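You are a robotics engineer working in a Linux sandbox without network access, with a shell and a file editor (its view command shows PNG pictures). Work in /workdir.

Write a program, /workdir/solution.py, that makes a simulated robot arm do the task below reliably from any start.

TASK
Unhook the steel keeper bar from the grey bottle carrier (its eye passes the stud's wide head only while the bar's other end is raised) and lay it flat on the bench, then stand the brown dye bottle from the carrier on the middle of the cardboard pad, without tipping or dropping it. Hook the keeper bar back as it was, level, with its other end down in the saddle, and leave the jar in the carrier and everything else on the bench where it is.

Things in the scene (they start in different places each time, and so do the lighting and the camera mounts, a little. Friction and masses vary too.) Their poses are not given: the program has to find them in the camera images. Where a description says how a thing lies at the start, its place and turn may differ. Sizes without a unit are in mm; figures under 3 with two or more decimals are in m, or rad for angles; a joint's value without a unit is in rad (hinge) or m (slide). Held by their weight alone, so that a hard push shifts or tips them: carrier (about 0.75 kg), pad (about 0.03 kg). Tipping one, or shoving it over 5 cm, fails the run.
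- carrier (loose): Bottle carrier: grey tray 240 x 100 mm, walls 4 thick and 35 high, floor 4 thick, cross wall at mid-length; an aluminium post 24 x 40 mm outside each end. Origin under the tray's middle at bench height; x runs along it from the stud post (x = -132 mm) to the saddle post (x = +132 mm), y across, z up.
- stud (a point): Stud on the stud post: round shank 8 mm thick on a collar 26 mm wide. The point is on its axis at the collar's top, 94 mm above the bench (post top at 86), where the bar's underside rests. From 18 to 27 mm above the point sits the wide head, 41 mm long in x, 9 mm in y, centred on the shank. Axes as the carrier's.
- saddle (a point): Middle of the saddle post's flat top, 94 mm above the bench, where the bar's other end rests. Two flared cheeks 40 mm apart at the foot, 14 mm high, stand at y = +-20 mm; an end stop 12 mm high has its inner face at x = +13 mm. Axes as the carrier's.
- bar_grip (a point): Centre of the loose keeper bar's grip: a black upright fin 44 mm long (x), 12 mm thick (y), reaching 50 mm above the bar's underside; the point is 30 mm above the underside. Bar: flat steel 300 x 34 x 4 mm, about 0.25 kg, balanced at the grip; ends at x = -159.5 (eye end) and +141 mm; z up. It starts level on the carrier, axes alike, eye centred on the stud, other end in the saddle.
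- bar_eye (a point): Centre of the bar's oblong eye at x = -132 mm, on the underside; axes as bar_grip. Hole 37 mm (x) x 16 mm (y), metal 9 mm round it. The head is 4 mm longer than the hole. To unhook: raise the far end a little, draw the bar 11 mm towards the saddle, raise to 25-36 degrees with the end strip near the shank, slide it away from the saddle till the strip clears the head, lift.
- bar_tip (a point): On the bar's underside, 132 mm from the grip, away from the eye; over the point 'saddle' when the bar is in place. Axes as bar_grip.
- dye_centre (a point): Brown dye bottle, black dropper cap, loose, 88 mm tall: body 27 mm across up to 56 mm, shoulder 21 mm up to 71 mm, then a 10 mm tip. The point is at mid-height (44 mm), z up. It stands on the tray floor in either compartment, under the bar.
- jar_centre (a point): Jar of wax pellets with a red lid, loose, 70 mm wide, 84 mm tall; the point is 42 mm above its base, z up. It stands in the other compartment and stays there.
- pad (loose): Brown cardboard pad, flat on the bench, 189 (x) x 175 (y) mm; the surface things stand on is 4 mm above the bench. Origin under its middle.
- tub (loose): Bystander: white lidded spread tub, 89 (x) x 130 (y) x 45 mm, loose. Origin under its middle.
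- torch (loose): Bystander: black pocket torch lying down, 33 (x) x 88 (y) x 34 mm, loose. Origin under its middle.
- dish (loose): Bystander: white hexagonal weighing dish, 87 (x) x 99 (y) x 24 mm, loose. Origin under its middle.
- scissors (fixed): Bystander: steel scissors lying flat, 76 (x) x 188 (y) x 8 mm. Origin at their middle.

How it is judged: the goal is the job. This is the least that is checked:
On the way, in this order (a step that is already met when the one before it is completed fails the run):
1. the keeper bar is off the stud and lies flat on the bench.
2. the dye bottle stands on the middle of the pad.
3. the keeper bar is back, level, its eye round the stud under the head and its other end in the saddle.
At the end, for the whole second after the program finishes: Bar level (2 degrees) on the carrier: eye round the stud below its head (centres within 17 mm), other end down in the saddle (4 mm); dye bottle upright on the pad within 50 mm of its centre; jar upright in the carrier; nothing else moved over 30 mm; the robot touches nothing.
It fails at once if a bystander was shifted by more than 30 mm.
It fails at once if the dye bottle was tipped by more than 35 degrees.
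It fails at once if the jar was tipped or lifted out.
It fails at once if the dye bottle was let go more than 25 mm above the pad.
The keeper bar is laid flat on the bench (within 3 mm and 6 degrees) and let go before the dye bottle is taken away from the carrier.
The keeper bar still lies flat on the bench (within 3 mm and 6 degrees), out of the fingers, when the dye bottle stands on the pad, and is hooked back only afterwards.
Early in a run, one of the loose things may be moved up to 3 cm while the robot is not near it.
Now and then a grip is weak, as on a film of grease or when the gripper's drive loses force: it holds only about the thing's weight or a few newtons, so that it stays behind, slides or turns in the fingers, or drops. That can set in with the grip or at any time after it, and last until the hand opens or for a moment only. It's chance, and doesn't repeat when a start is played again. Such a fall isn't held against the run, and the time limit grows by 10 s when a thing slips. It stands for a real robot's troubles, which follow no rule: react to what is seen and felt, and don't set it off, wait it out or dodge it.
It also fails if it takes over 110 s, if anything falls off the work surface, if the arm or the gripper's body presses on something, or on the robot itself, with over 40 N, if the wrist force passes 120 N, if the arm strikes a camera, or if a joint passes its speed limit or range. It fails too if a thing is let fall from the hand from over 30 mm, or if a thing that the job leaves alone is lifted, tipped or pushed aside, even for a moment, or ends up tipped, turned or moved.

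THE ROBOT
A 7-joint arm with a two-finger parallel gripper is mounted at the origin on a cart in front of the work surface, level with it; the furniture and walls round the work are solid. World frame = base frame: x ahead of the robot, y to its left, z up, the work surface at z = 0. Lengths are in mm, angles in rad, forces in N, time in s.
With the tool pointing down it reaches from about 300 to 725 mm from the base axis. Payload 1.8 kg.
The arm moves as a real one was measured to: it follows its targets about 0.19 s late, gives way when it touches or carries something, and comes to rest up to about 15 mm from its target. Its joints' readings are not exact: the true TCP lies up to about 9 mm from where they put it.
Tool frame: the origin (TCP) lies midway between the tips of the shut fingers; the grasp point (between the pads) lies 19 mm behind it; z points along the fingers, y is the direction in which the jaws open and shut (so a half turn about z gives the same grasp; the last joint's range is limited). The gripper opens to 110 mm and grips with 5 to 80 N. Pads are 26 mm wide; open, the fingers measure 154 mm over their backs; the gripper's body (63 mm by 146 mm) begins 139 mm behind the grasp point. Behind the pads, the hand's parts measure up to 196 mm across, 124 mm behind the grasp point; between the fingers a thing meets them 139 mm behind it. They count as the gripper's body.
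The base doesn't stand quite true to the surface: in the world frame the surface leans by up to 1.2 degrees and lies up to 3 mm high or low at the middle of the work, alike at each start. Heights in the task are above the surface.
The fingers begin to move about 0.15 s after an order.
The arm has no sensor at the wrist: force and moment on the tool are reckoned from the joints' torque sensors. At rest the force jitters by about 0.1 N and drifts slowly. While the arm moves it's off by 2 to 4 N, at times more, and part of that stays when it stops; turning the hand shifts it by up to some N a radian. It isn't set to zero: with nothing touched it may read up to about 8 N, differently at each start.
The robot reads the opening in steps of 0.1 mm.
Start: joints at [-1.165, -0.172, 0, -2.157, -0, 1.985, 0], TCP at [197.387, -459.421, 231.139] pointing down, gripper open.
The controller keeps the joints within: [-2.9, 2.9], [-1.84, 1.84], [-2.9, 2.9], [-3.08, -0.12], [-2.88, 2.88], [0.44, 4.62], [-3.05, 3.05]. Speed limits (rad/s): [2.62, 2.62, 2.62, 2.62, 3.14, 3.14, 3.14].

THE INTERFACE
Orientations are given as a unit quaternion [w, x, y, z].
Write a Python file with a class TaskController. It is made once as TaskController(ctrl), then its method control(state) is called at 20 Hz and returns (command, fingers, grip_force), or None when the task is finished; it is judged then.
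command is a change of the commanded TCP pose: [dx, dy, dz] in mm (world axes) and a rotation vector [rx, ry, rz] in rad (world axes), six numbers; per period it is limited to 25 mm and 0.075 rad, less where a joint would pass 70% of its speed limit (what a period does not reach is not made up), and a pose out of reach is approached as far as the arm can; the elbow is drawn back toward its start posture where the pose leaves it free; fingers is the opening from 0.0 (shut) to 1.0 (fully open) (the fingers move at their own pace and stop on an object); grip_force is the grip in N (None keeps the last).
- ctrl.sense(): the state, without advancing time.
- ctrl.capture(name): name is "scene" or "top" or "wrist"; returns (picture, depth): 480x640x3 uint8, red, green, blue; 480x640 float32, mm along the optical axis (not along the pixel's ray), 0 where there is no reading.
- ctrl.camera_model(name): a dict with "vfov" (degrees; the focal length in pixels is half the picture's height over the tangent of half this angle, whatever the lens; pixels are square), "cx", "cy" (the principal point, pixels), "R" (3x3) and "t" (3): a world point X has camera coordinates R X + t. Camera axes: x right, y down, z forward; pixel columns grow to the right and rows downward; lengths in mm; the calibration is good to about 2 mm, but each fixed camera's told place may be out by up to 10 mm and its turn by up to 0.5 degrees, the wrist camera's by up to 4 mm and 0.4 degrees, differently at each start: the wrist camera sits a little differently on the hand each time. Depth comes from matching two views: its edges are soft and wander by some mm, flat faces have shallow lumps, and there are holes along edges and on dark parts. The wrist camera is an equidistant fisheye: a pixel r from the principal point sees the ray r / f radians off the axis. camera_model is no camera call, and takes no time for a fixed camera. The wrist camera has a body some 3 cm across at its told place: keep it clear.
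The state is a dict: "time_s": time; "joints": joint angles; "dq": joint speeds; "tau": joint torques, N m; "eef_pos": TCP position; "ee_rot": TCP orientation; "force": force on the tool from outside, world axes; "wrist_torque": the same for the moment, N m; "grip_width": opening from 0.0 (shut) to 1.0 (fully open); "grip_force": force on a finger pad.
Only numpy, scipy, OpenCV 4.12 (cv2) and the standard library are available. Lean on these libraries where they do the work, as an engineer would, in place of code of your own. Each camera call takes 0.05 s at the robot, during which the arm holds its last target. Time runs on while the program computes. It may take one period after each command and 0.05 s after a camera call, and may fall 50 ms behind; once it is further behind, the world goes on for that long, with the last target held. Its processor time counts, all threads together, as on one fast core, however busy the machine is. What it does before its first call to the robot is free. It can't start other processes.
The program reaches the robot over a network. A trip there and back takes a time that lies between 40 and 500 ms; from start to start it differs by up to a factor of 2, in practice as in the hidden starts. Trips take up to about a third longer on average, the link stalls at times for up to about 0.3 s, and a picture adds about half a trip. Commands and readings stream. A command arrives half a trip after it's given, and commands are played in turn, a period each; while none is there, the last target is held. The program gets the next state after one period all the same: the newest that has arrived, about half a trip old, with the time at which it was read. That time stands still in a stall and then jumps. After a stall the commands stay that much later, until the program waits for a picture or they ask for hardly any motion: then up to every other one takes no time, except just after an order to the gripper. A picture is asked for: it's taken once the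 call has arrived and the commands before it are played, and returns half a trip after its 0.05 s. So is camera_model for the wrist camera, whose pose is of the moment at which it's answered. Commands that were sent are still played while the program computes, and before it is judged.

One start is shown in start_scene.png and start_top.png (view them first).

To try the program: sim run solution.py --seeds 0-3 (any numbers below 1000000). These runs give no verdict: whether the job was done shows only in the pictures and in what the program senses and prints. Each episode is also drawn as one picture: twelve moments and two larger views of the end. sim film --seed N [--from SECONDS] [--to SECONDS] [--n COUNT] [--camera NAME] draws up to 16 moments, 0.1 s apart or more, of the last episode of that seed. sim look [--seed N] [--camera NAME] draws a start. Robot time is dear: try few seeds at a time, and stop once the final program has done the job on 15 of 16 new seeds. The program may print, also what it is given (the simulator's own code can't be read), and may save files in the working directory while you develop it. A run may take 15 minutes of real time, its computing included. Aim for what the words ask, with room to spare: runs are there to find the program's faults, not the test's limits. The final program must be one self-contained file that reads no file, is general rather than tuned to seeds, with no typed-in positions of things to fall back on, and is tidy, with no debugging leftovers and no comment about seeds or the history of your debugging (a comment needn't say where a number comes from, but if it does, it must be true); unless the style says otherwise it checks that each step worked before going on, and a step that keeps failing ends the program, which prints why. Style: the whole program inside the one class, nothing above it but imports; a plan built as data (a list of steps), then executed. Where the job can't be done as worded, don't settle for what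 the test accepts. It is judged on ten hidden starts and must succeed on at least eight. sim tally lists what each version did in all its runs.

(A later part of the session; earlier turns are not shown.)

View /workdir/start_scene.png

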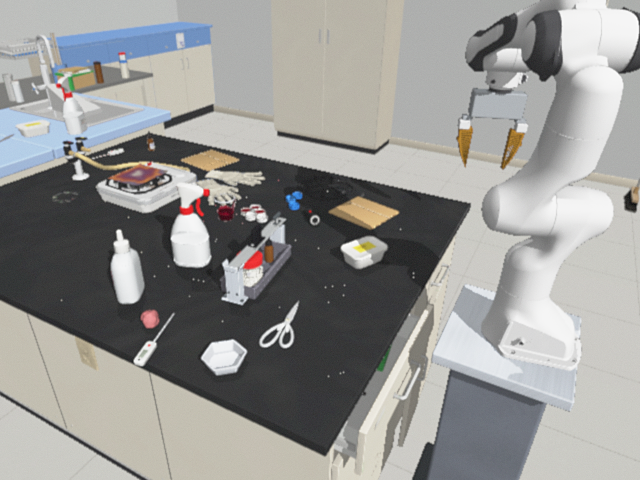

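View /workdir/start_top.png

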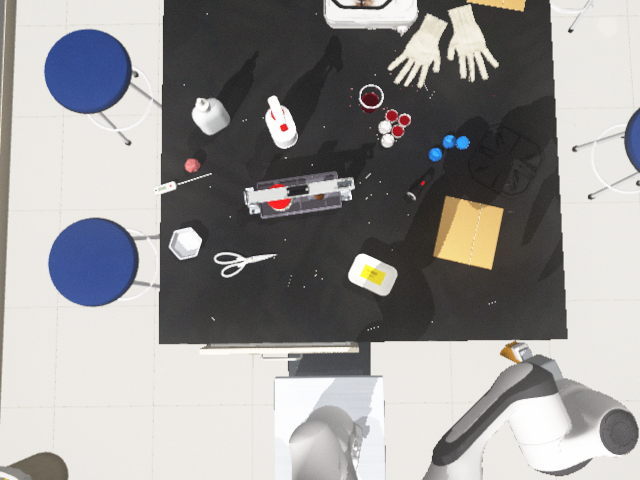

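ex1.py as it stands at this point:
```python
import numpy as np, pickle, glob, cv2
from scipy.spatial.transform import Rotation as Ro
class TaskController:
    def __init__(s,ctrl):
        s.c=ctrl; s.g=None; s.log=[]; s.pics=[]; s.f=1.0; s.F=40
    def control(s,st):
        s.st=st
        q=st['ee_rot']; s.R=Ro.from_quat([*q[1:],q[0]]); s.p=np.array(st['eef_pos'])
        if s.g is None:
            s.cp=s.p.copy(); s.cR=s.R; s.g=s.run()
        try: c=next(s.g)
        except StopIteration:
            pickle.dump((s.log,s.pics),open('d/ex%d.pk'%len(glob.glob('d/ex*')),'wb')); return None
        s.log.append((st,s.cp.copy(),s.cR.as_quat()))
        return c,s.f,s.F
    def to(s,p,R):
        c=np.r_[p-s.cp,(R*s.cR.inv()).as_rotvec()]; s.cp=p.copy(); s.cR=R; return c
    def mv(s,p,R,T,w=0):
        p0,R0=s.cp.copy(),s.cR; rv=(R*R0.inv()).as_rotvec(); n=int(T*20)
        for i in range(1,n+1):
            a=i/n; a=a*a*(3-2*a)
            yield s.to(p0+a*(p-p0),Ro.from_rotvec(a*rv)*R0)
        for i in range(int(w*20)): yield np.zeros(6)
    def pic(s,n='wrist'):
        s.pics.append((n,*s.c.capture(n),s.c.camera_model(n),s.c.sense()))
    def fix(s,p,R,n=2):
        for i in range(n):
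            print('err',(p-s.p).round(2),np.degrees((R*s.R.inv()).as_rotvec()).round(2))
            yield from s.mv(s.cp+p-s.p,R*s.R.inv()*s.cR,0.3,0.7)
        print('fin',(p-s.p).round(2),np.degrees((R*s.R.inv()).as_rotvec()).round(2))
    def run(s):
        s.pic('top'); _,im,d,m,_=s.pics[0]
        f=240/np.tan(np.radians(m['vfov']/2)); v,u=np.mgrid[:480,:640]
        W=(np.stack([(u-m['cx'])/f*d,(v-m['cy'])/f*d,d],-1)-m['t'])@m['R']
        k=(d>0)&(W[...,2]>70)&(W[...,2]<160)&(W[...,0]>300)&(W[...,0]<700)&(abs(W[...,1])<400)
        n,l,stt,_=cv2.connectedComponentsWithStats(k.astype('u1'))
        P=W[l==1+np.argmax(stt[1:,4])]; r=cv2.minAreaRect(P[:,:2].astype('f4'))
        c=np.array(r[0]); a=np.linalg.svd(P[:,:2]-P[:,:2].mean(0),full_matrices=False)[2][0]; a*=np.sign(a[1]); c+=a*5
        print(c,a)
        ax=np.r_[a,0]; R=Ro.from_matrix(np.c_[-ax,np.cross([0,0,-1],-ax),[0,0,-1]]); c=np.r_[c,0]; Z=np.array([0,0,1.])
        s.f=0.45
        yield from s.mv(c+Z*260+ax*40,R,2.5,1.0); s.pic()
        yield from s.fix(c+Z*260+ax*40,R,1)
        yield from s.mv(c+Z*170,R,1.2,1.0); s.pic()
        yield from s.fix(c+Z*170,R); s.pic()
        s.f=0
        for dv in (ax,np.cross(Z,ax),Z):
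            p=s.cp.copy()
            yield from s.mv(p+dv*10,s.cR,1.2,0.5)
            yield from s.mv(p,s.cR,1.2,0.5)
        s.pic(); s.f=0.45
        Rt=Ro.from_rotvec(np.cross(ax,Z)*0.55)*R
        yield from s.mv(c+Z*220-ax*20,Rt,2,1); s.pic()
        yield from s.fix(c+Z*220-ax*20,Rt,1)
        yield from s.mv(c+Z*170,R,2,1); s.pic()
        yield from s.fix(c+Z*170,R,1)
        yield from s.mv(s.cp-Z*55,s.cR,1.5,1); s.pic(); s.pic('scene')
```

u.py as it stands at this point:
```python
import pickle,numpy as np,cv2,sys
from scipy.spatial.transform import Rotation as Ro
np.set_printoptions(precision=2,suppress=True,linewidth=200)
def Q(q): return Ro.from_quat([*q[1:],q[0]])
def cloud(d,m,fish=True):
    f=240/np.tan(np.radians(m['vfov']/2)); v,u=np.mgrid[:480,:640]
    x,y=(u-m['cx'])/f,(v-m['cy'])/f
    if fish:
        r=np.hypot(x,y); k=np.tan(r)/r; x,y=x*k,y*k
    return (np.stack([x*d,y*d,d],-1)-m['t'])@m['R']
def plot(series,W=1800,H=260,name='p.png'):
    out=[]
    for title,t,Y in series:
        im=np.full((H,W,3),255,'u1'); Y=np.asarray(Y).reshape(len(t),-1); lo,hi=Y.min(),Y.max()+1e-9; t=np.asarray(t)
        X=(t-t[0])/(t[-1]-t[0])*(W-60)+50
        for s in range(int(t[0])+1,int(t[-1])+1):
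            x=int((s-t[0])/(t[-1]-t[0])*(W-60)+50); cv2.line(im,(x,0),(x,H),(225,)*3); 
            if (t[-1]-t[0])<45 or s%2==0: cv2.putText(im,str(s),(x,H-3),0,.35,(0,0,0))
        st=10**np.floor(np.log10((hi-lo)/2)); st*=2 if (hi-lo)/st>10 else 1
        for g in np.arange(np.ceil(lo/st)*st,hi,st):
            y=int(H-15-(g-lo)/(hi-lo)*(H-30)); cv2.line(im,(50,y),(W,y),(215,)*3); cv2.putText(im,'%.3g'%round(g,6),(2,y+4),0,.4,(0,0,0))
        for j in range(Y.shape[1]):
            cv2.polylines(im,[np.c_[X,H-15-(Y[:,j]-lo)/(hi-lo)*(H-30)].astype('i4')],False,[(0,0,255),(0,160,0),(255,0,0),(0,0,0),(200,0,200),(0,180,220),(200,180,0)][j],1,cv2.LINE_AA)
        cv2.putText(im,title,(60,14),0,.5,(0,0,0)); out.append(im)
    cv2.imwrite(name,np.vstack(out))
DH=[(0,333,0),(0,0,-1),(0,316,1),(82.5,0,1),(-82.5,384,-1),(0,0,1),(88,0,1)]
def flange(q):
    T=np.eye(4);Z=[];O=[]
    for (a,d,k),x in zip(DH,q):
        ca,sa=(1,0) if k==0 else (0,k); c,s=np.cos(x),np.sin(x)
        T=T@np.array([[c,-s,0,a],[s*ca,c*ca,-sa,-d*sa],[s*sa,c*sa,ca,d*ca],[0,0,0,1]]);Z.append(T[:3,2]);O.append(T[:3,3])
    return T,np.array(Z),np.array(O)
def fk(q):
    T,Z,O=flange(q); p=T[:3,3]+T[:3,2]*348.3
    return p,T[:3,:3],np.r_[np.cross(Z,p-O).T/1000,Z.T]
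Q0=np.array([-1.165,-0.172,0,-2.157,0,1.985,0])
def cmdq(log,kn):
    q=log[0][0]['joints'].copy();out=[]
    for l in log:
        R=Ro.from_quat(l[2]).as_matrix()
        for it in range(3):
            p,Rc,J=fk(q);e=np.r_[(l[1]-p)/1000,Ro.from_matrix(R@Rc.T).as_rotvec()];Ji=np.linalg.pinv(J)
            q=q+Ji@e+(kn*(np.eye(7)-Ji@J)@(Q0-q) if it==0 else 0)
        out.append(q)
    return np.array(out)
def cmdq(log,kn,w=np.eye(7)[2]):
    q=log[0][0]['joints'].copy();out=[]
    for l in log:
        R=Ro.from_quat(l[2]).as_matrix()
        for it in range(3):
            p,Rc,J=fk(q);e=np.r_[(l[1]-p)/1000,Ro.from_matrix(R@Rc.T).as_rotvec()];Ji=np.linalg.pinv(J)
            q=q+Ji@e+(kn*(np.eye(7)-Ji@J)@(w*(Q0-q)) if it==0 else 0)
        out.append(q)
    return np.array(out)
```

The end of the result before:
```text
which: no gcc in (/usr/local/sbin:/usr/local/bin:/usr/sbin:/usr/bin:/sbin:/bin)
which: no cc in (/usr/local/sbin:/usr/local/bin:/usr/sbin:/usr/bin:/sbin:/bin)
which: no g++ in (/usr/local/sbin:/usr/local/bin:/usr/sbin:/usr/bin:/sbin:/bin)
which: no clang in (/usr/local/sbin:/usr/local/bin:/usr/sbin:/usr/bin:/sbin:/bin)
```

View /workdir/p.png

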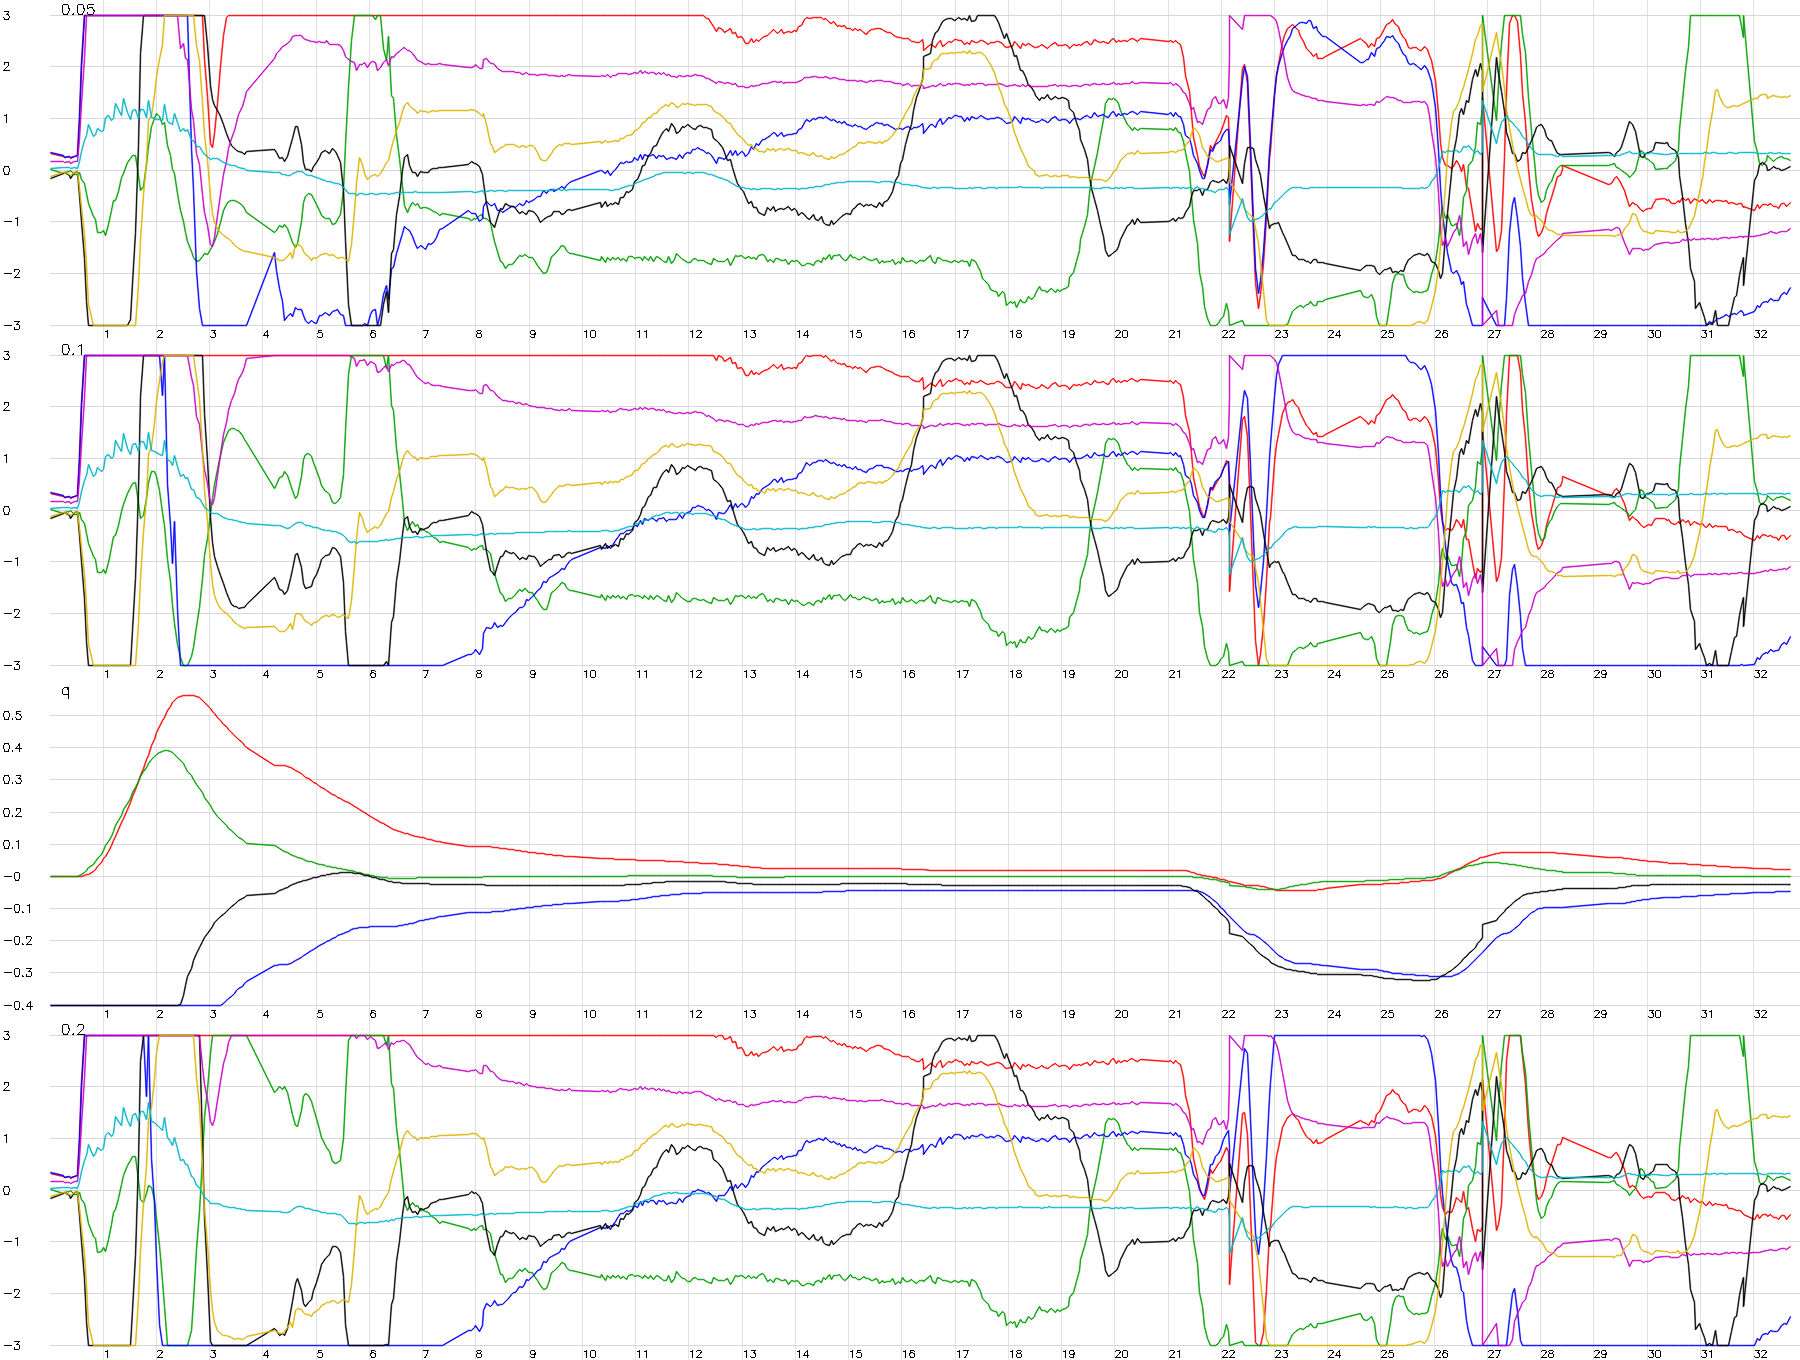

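```bash
cd /workdir; cat > fit.py <<'E'
from u import *
from scipy.optimize import least_squares
def prep(fn,t0,t1):
    log=pickle.load(open(fn,'rb'))[0]
    t=np.array([l[0]['time_s'] for l in log]);q=np.array([l[0]['joints'] for l in log])
    T=t.copy()
    # program clock
    seg=np.r_[0,np.where(np.diff(t)>0.3)[0]+1,len(t)]
    for a,b in zip(seg[:-1],seg[1:]):
        i=np.arange(b-a)*.05; T[a:b]=i+np.median(t[a:b]-i)
    kns=np.array([0.01,0.02,0.03,0.045,0.06]);QC=np.array([cmdq(log,k) for k in kns])
    g=np.arange(t0,min(t1,t[-1]),0.025);qm=np.array([np.interp(g,t,q[:,j]) for j in range(7)]).T
    ok=np.abs(g[:,None]-t[None]).min(1)<.04
    # hold before gaps
    T2=np.sort(np.r_[T,T[seg[1:-1]]-.05]); idx=np.sort(np.r_[np.arange(len(T)),seg[1:-1]-1])
    return dict(g=g,qm=qm,J=np.array([fk(x)[2] for x in qm]),T=T2,QC=QC[:,idx],kns=kns,ok=ok)
from scipy.interpolate import CubicSpline
names='kn delay kx kr dx dr m'.split()
x0=np.r_[0.025,0.2,750,15,37,2,3,[40,30,50,25,35,25,10],[4,6,5,5,3,2,1],[1,1.2,1,1.2,1,.8,.35],np.zeros(7)]
def sim(X,d):
    B=len(X);g=d['g'];h=.025;cs=CubicSpline(d['kns'],d['QC'])
    qc=np.array([[np.interp(g-x[1],d['T'],c) for c in cs(x[0]).T] for x in X]).transpose(2,0,1)
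    kx=np.repeat(X[:,2:4],3,1);dx=np.repeat(X[:,4:6],3,1);Kq=X[:,7:14];Dq=X[:,14:21];f=X[:,21:28];bias=X[:,28:35]
    q=np.tile(d['qm'][0],(B,1));v=q*0;out=[];I=np.eye(7)
    for n in range(len(g)):
        J=d['J'][n];Jp=J[:3].T@J[:3];Jr=J[3:].T@J[3:]
        K=X[:,2,None,None]*Jp+X[:,3,None,None]*Jr+Kq[:,:,None]*I
        D=X[:,4,None,None]*Jp+X[:,5,None,None]*Jr+Dq[:,:,None]*I
        M=X[:,6,None,None]*Jp*.3+np.diag([1,1,.8,.6,.15,.15,.1])*X[:,6,None,None]/3
        A=M/h+D+K*h;b=np.einsum('bij,bj->bi',K,qc[n]-q)+np.einsum('bij,bj->bi',M,v)/h+bias
        for it in range(6):
            for j in range(7):
                r=b[:,j]-(A[:,j]*v).sum(1)+A[:,j,j]*v[:,j]
                v[:,j]=(r-np.clip(r,-f[:,j],f[:,j]))/A[:,j,j]
        q=q+h*v;out.append(q)
    e=np.array(out)-d['qm'][:,None]
    return e,np.einsum('nij,nbj->nbi',d['J'],e)
def res(X,ds):
    o=[]
    for d in ds:
        e,c=sim(X,d);sp=np.linalg.norm(np.gradient(d['qm'],axis=0),axis=1)*40
        w=(d['ok']/(1+sp/.15))[:,None,None]
        o.append((np.concatenate([e*60,c*[1000,1000,1000,200,200,200]],2)*w).transpose(1,0,2).reshape(len(X),-1))
    o.append((X-x0)/sc*1.0)
    return np.hstack(o)
sc=np.where(x0==0,.3,x0)
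if __name__=='__main__':
    ds=[prep(f,.3,99) for f in sys.argv[1:]]
    def jac(x):
        r=res(np.vstack([x,x+np.diag(sc*.01)]),ds);return ((r[1:]-r[0])/(sc*.01)[:,None]).T
    r=least_squares(lambda x:res(x[None],ds)[0],x0,jac,x_scale=sc,loss='soft_l1',max_nfev=25,bounds=(np.where(x0==0,-5,x0*.02),np.inf))
    x=r.x;np.set_printoptions(precision=3);print(r.cost,x[:7],x[7:].reshape(4,7),sep='\n');np.save('x.npy',x)
    S=[]
    for d in ds:
        e,c=sim(x[None],d);S+=[('q',d['g'],(e[:,0]*1000).clip(-20,20)),('p',d['g'],(c[:,0,:3]*1000).clip(-4,4)),('r',d['g'],(c[:,0,3:]*57).clip(-1,1))]
    plot(S)
E
time OMP_NUM_THREADS=1 python3 fit.py d/ex0.pk
```

View /workdir/p.png

```text
598.0900763394385
[ 0.037  0.321 59.466  0.747  3.5    0.04   0.838]
[[119.364  13.774 112.066   5.829  24.709  12.863   4.328]
 [ 13.685   3.962  13.807   1.271   3.585   0.997   0.591]
 [  0.519   0.275   0.246   0.178   0.551   0.396   0.099]
 [ -1.447   0.172   1.475   0.023  -0.037   0.046   0.001]]

real	0m23.931s
user	0m23.694s
sys	0m0.136s
```

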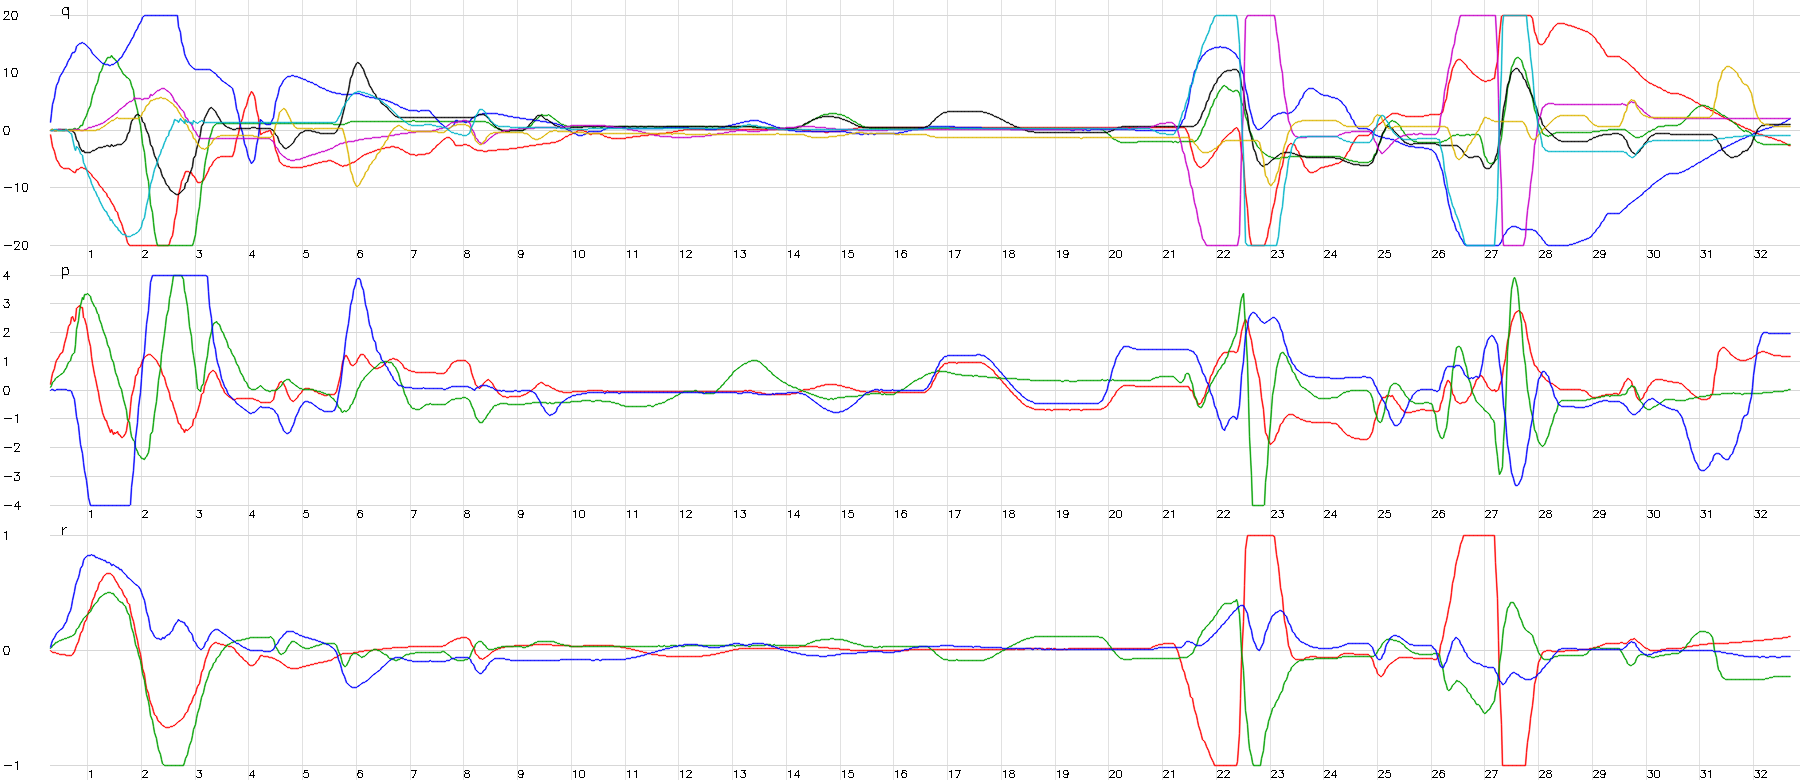

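```bash
cd /workdir; python3 - <<'E'
s=open('ex1.py').read()
s=s[:s.index("        s.f=0.45\n        yield from s.mv(c+Z*260")]+'''        s.f=0.0
        rg=np.random.default_rng(1); ay=np.cross(Z,ax)
        yield from s.mv(c+Z*260+ax*40,R,2.5,0.5); s.pic()
        s.f=0.3
        def pose(x,y,z,th,r=(0,0,0)):
            Q=Ro.from_rotvec(-ay*th)*Ro.from_rotvec(r)
            return c+Z*200+ax*(x-60)+ay*y+Z*z+Q.apply(ax*60+Z*10),Q*R
        yield from s.mv(*pose(0,0,0,0),1.5,0.5); s.pic()
        for th in (0,0.3,0.6):
            yield from s.mv(*pose(0,0,0,th),2,0.3)
            for i in range(7):
                yield from s.mv(*pose(*rg.uniform(-20,20,3),th,rg.uniform(-.05,.05,3)),1.6,0.3)
            s.pic()
        yield from s.mv(*pose(0,0,0,0),4,0.5); s.pic()
'''
open('ex2.py','w').write(s)
E
sim run ex2.py --seeds 1
cat > v6.py <<'E'
from u import *
log,pics=pickle.load(open('d/ex1.pk','rb'))
t=np.array([l[0]['time_s'] for l in log]);q=np.array([l[0]['joints'] for l in log]);tau=np.array([l[0]['tau'] for l in log])
qc=cmdq(log,.04);qs=np.r_[np.repeat(qc[:1],9,0),qc[:-9]]
plot([('e',t,((qs-q)*1000).clip(-60,60)[:,1::2]),('e',t,((qs-q)*1000).clip(-60,60)[:,0::2]),('tau',t,(tau-np.median(tau,0)).clip(-3,3)),('dq',t,np.clip([l[0]['dq'] for l in log],-.1,.1)),('dt',t[1:],np.diff(t))],H=300)
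E
python3 v6.py
```

View /workdir/p.png

```text
seed 1: ran (61.22 s)
  peaks (forces smoothed over 0.04 s; joint_speed as a share of its limit): {'wrist_N': 1.18, 'joint_speed': 0.26}
  printed:
    [555.60034063  34.23398649] [-0.35813012  0.93367169]
seed 1 drawn, picture: /workdir/pics/film_4_1.png
1 run
```

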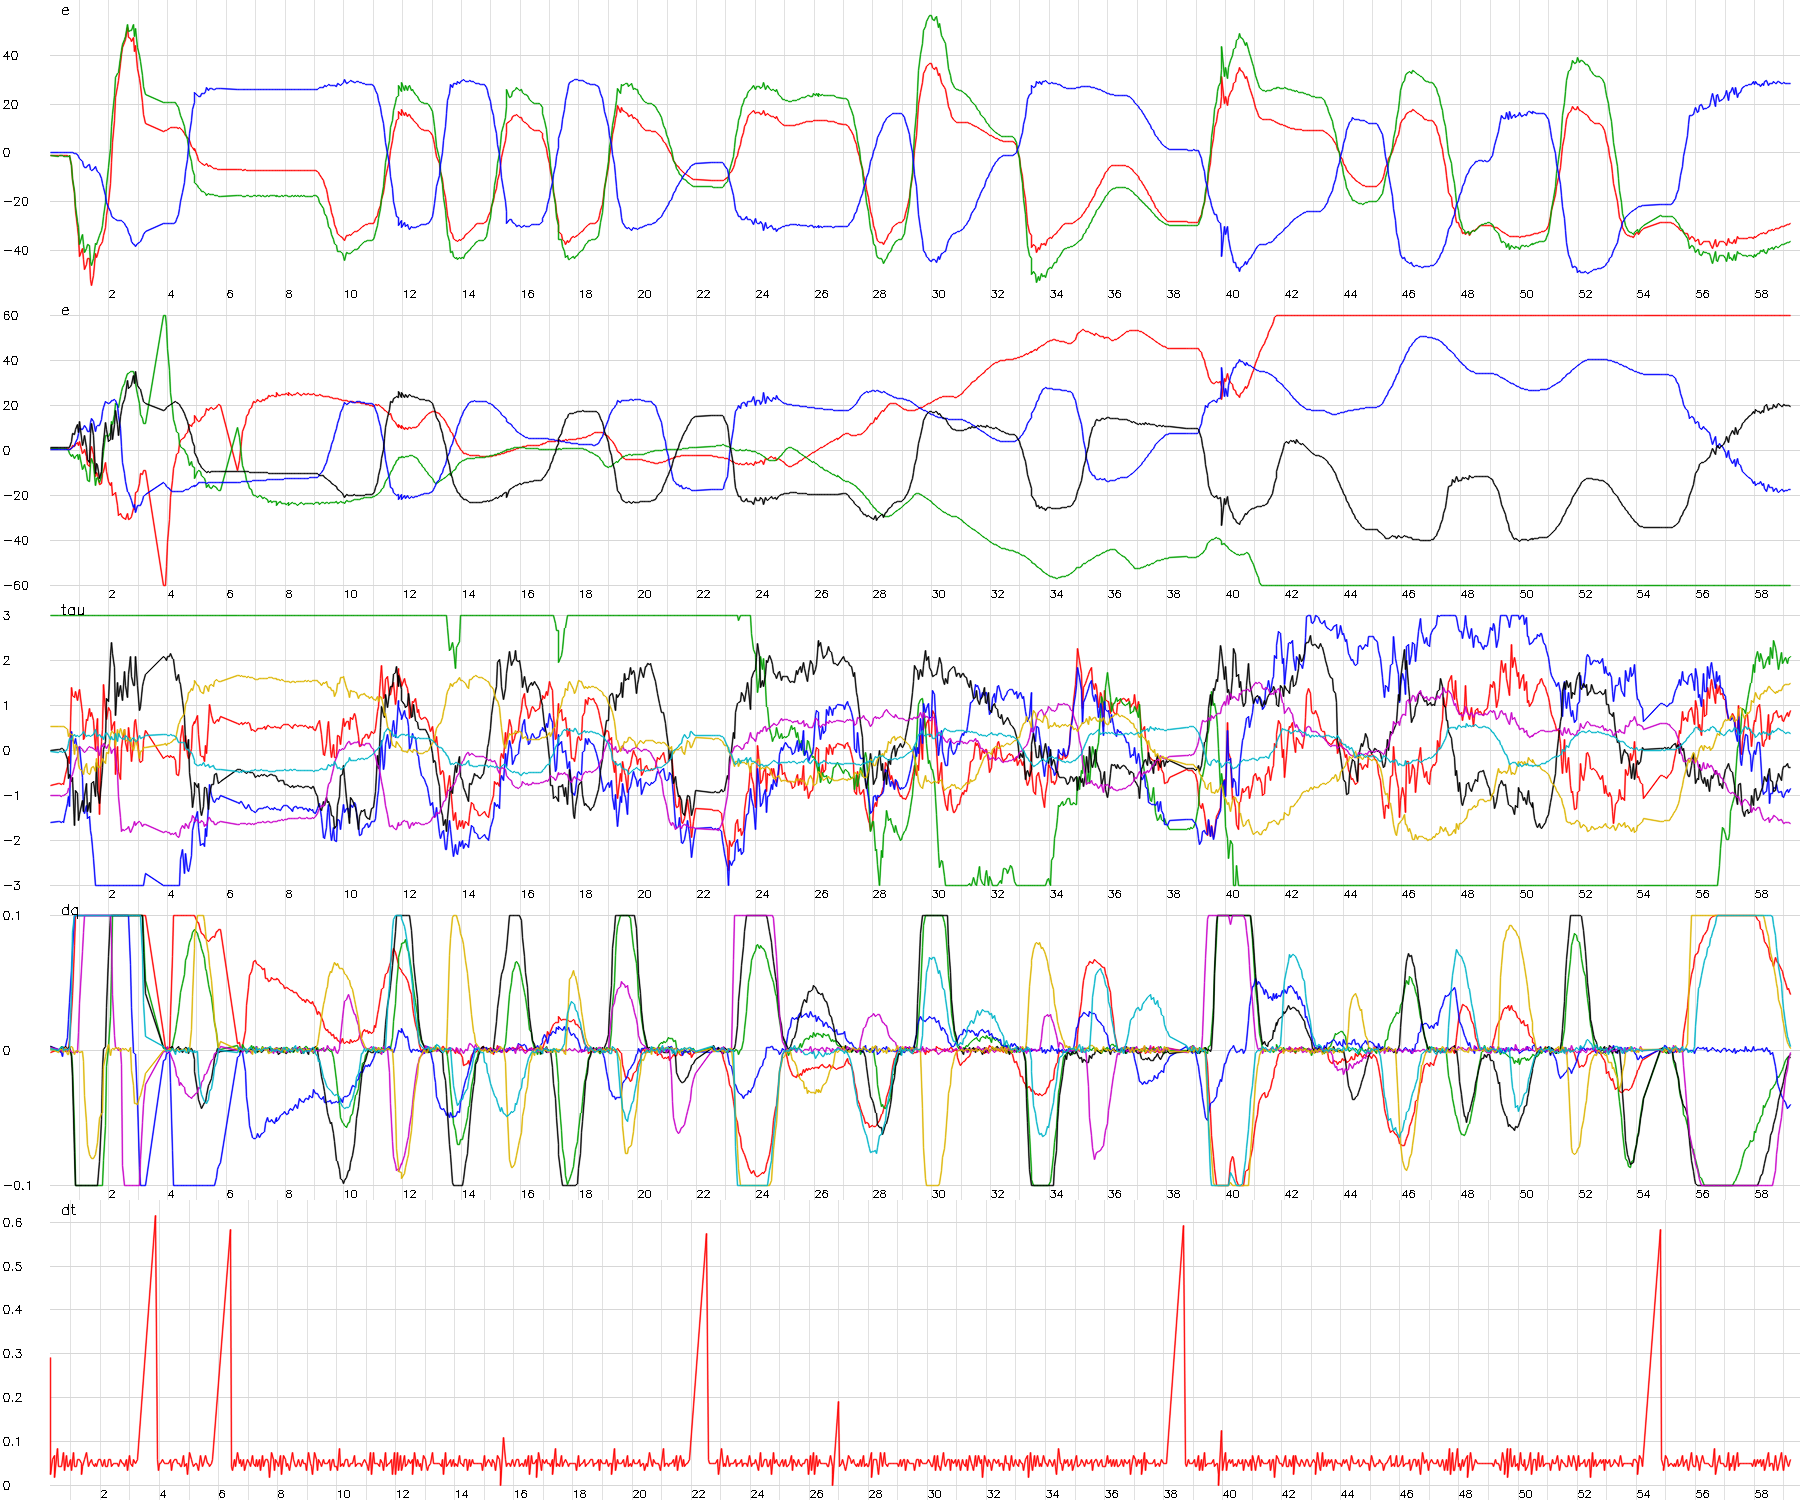

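```bash
cd /workdir; cat > v7.py <<'E'
from u import *
from scipy.optimize import least_squares
L=[pickle.load(open(f'd/ex{i}.pk','rb'))[0] for i in (0,1)]
def r(x):
    o=[]
    for log,k in zip(L,(8,9)):
        q=np.array([l[0]['joints'] for l in log]);qc=cmdq(log,1,x);qs=np.r_[np.repeat(qc[:1],k,0),qc[:-k]]
        o.append((qs-q)[:,2]-(qs-q)[:,0])
    return np.concatenate(o)*100
s=least_squares(r,np.array([0,0,.04,0,.0,0,0.]),diff_step=None,max_nfev=8,x_scale=.01,loss='soft_l1');print(s.x.round(4)*100,s.cost)
plot([('r',np.arange(len(s.fun))/20,s.fun)])
E
time OMP_NUM_THREADS=1 python3 v7.py
```

View /workdir/p.png

```text
[-0.   -2.22  3.6  -1.32  2.71  3.61 -0.18] 1401.282761696814

real	0m55.631s
user	0m55.466s
sys	0m0.092s
```

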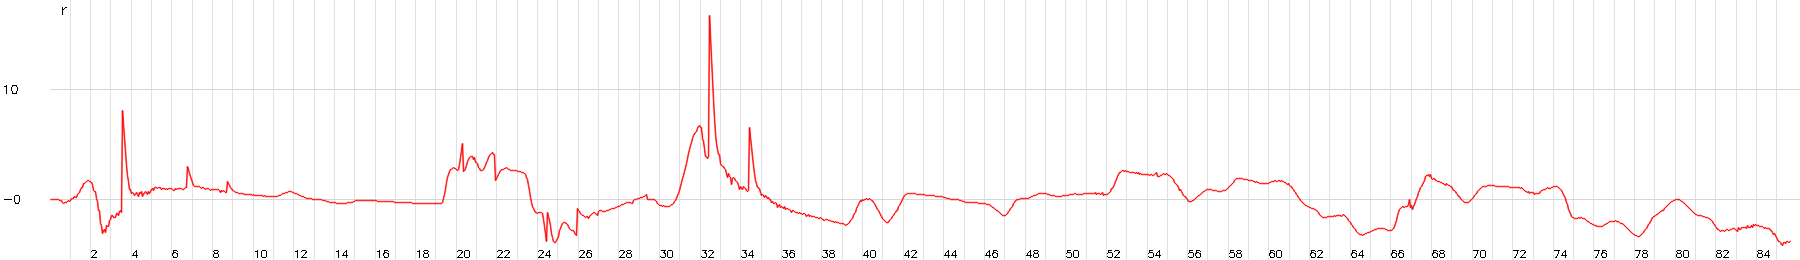

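```bash
cd /workdir; sed -i 's/w=np.eye(7)\[2\]/w=np.array([0,1,1,1,1,1,0.])/' u.py; sed -i 's/x0=np.r_\[0.025,0.2,/x0=np.r_[0.04,0.25,/; s/o.append((X-x0)\/sc\*1.0)/o.append((X-x0)\/sc*3.0)/' fit.py; time OMP_NUM_THREADS=1 python3 fit.py d/ex1.pk; cp p.png p1.png;  OMP_NUM_THREADS=1 python3 fit.py d/ex0.pk
```

View /workdir/p1.png

```text
1309.028893324572
[ 0.034  0.379 84.054  1.537  1.138  0.211  0.664]
[[109.08   15.895 122.248   8.453  39.943  20.288   1.08 ]
 [  6.968   2.212   8.09    2.18    2.461   0.938   0.114]
 [  0.459   0.3     0.388   0.282   0.929   0.637   0.037]
 [  0.644   0.21   -0.746   0.064  -0.049   0.054   0.   ]]
585.4781591438195
[ 0.032  0.321 41.278  0.737  2.7    0.04   0.552]
[[81.44   9.08  76.435  4.176 21.095  8.839  2.799]
 [ 7.872  2.68   7.484  0.832  3.23   0.657  0.397]
 [ 0.64   0.186  0.43   0.124  0.477  0.278  0.067]
 [-0.187  0.116  0.257  0.015  0.01   0.032 -0.003]]

real	0m44.343s
user	0m44.035s
sys	0m0.192s
```

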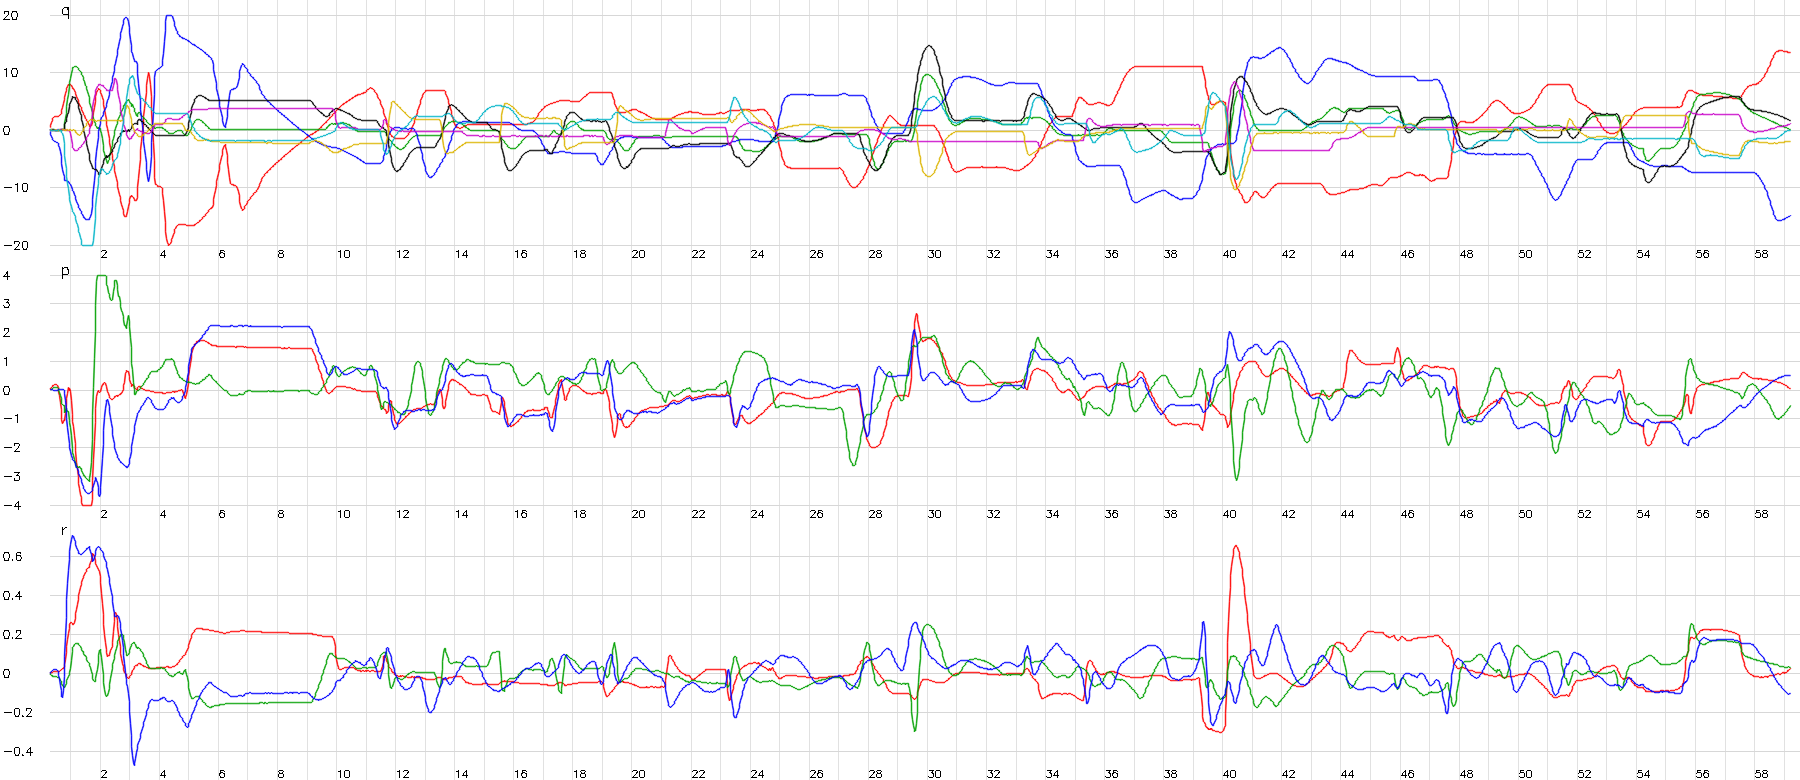

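```bash
cd /workdir; cat > v8.py <<'E'
from u import *
def grav(q):
    T=np.eye(4);Ts=[]
    for (a,d,k),x in zip(DH,q):
        ca,sa=(1,0) if k==0 else (0,k); c,s=np.cos(x),np.sin(x)
        T=T@np.array([[c,-s,0,a],[s*ca,c*ca,-sa,-d*sa],[s*sa,c*sa,ca,d*ca],[0,0,0,1]]);Ts.append(T)
    Y=np.zeros((7,7,3))
    for j in range(7):
        for l in range(j,7): Y[j,l]=np.cross(Ts[j][:3,2],Ts[l][:3,:3].T)[:,2]
    return Y.reshape(7,21)
log=pickle.load(open('d/ex1.pk','rb'))[0]
t=np.array([l[0]['time_s'] for l in log]);q=np.array([l[0]['joints'] for l in log]);tau=np.array([l[0]['tau'] for l in log]);dq=np.array([l[0]['dq'] for l in log])
G=np.array([grav(x) for x in q]);J=np.array([fk(x)[2] for x in q]);I=np.eye(7)
k=t>6.5
# friction
mv=(abs(dq)>.012)&k[:,None]
A=np.concatenate([G,np.sign(dq)[:,:,None]*I,dq[:,:,None]*I,np.ones_like(dq)[:,:,None]*I],2)
x=np.linalg.lstsq(A[mv],tau[mv],rcond=1e-4)[0];print(x[21:].reshape(-1,7),np.std(A[mv]@x-tau[mv]))
sp=tau-G@x[:21]-x[35:]
plot([(str(j),t[k],np.c_[sp[k,j],(dq[k,j]*20).clip(-1,1)]) for j in range(7)],H=200)
for kn in (.03,.035,.04,.05):
  qc=cmdq(log,kn)
  for sh in (5,6,7):
    e=np.r_[np.repeat(qc[:1],sh,0),qc[:-sh]]-q
    f=lambda a,b,v:np.einsum('nij,nik,nk->nj',J[:,a:b],J[:,a:b],v)[:,:,None]
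    A=np.concatenate([f(0,3,e),f(3,6,e),f(0,3,-dq),f(3,6,-dq),e[:,:,None]*I,-dq[:,:,None]*I,G,np.ones_like(dq)[:,:,None]*I],2)[k].reshape(-1,46)
    x=np.linalg.lstsq(A,tau[k].ravel(),rcond=1e-6)[0];print(kn,sh,x[:18],np.std(A@x-tau[k].ravel()).round(3))
E
python3 v8.py
```

View /workdir/p.png

```text
[[  0.68   1.1    0.83   1.12   0.8    0.72   0.35]
 [  2.73  -1.09   2.48   0.17   0.2   -0.27  -0.1 ]
 [  1.36 -68.79   1.34  62.94  -3.25   0.4   -0.  ]] 0.3508719251152879
0.03 5 [ 62.13  -4.36 -24.75  -2.11   6.97  50.24  17.37  29.15  42.66  29.5   20.13  -9.63  10.84 -13.46   8.63   9.58   6.35   3.87] 0.468
0.03 6 [ 69.21  -5.42 -24.91  -2.15   5.68  55.08  17.83  31.46  43.78  30.63  21.52 -10.31  10.8  -14.04   8.59   7.88   5.29   3.31] 0.456
0.03 7 [ 76.55  -6.5  -25.28  -2.09   4.43  58.43  18.23  32.32  44.03  31.28  22.39 -10.89   9.59 -14.87   7.55   5.8    3.91   2.41] 0.451
0.035 5 [ 60.54  -4.85 -29.73  -2.34  29.7   49.79  35.4   28.72  43.68  30.36  20.42  -0.49  10.97  -1.59   8.76   9.89   6.63   3.91] 0.457
0.035 6 [ 67.77  -5.68 -29.89  -2.36  28.27  54.35  36.51  31.13  44.59  31.37  21.65  -2.53  10.89  -2.58   8.74   8.15   5.54   3.31] 0.446
0.035 7 [ 74.96  -6.49 -30.29  -2.29  26.52  57.39  37.26  32.16  44.6   31.84  22.33  -4.56   9.64  -3.99   7.75   6.04   4.11   2.38] 0.441
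0.04 5 [ 56.94  -4.92 -33.14  -2.68  17.06  50.46  17.03  28.69  44.53  30.8   20.45  -2.71  11.3   -2.55   8.76  10.38   6.95   3.9 ] 0.465
0.04 6 [ 62.4   -5.64 -33.47  -2.64  16.5   54.94  17.23  31.23  45.49  31.74  21.57  -3.91  11.17  -2.97   8.78   8.58   5.82   3.27] 0.453
0.04 7 [ 68.07  -6.32 -33.84  -2.53  15.85  57.88  17.29  32.37  45.48  32.14  22.16  -5.14   9.86  -3.7    7.81   6.4    4.36   2.33] 0.449
0.05 5 [ 59.54  -4.25 -31.46  -2.62   8.29  50.69   2.69  28.98  43.77  30.35  19.86  -5.56  11.29  -9.72   8.71  10.17   6.87   3.71] 0.47
0.05 6 [ 64.98  -5.02 -31.74  -2.58   8.06  55.26   2.37  31.54  44.87  31.32  21.01  -6.24  11.15  -9.97   8.74   8.4    5.75   3.11] 0.459
0.05 7 [ 70.77  -5.79 -32.03  -2.47   7.8   58.29   2.01  32.65  45.    31.76  21.66  -6.97   9.84 -10.42   7.75   6.24   4.3    2.21] 0.454
```

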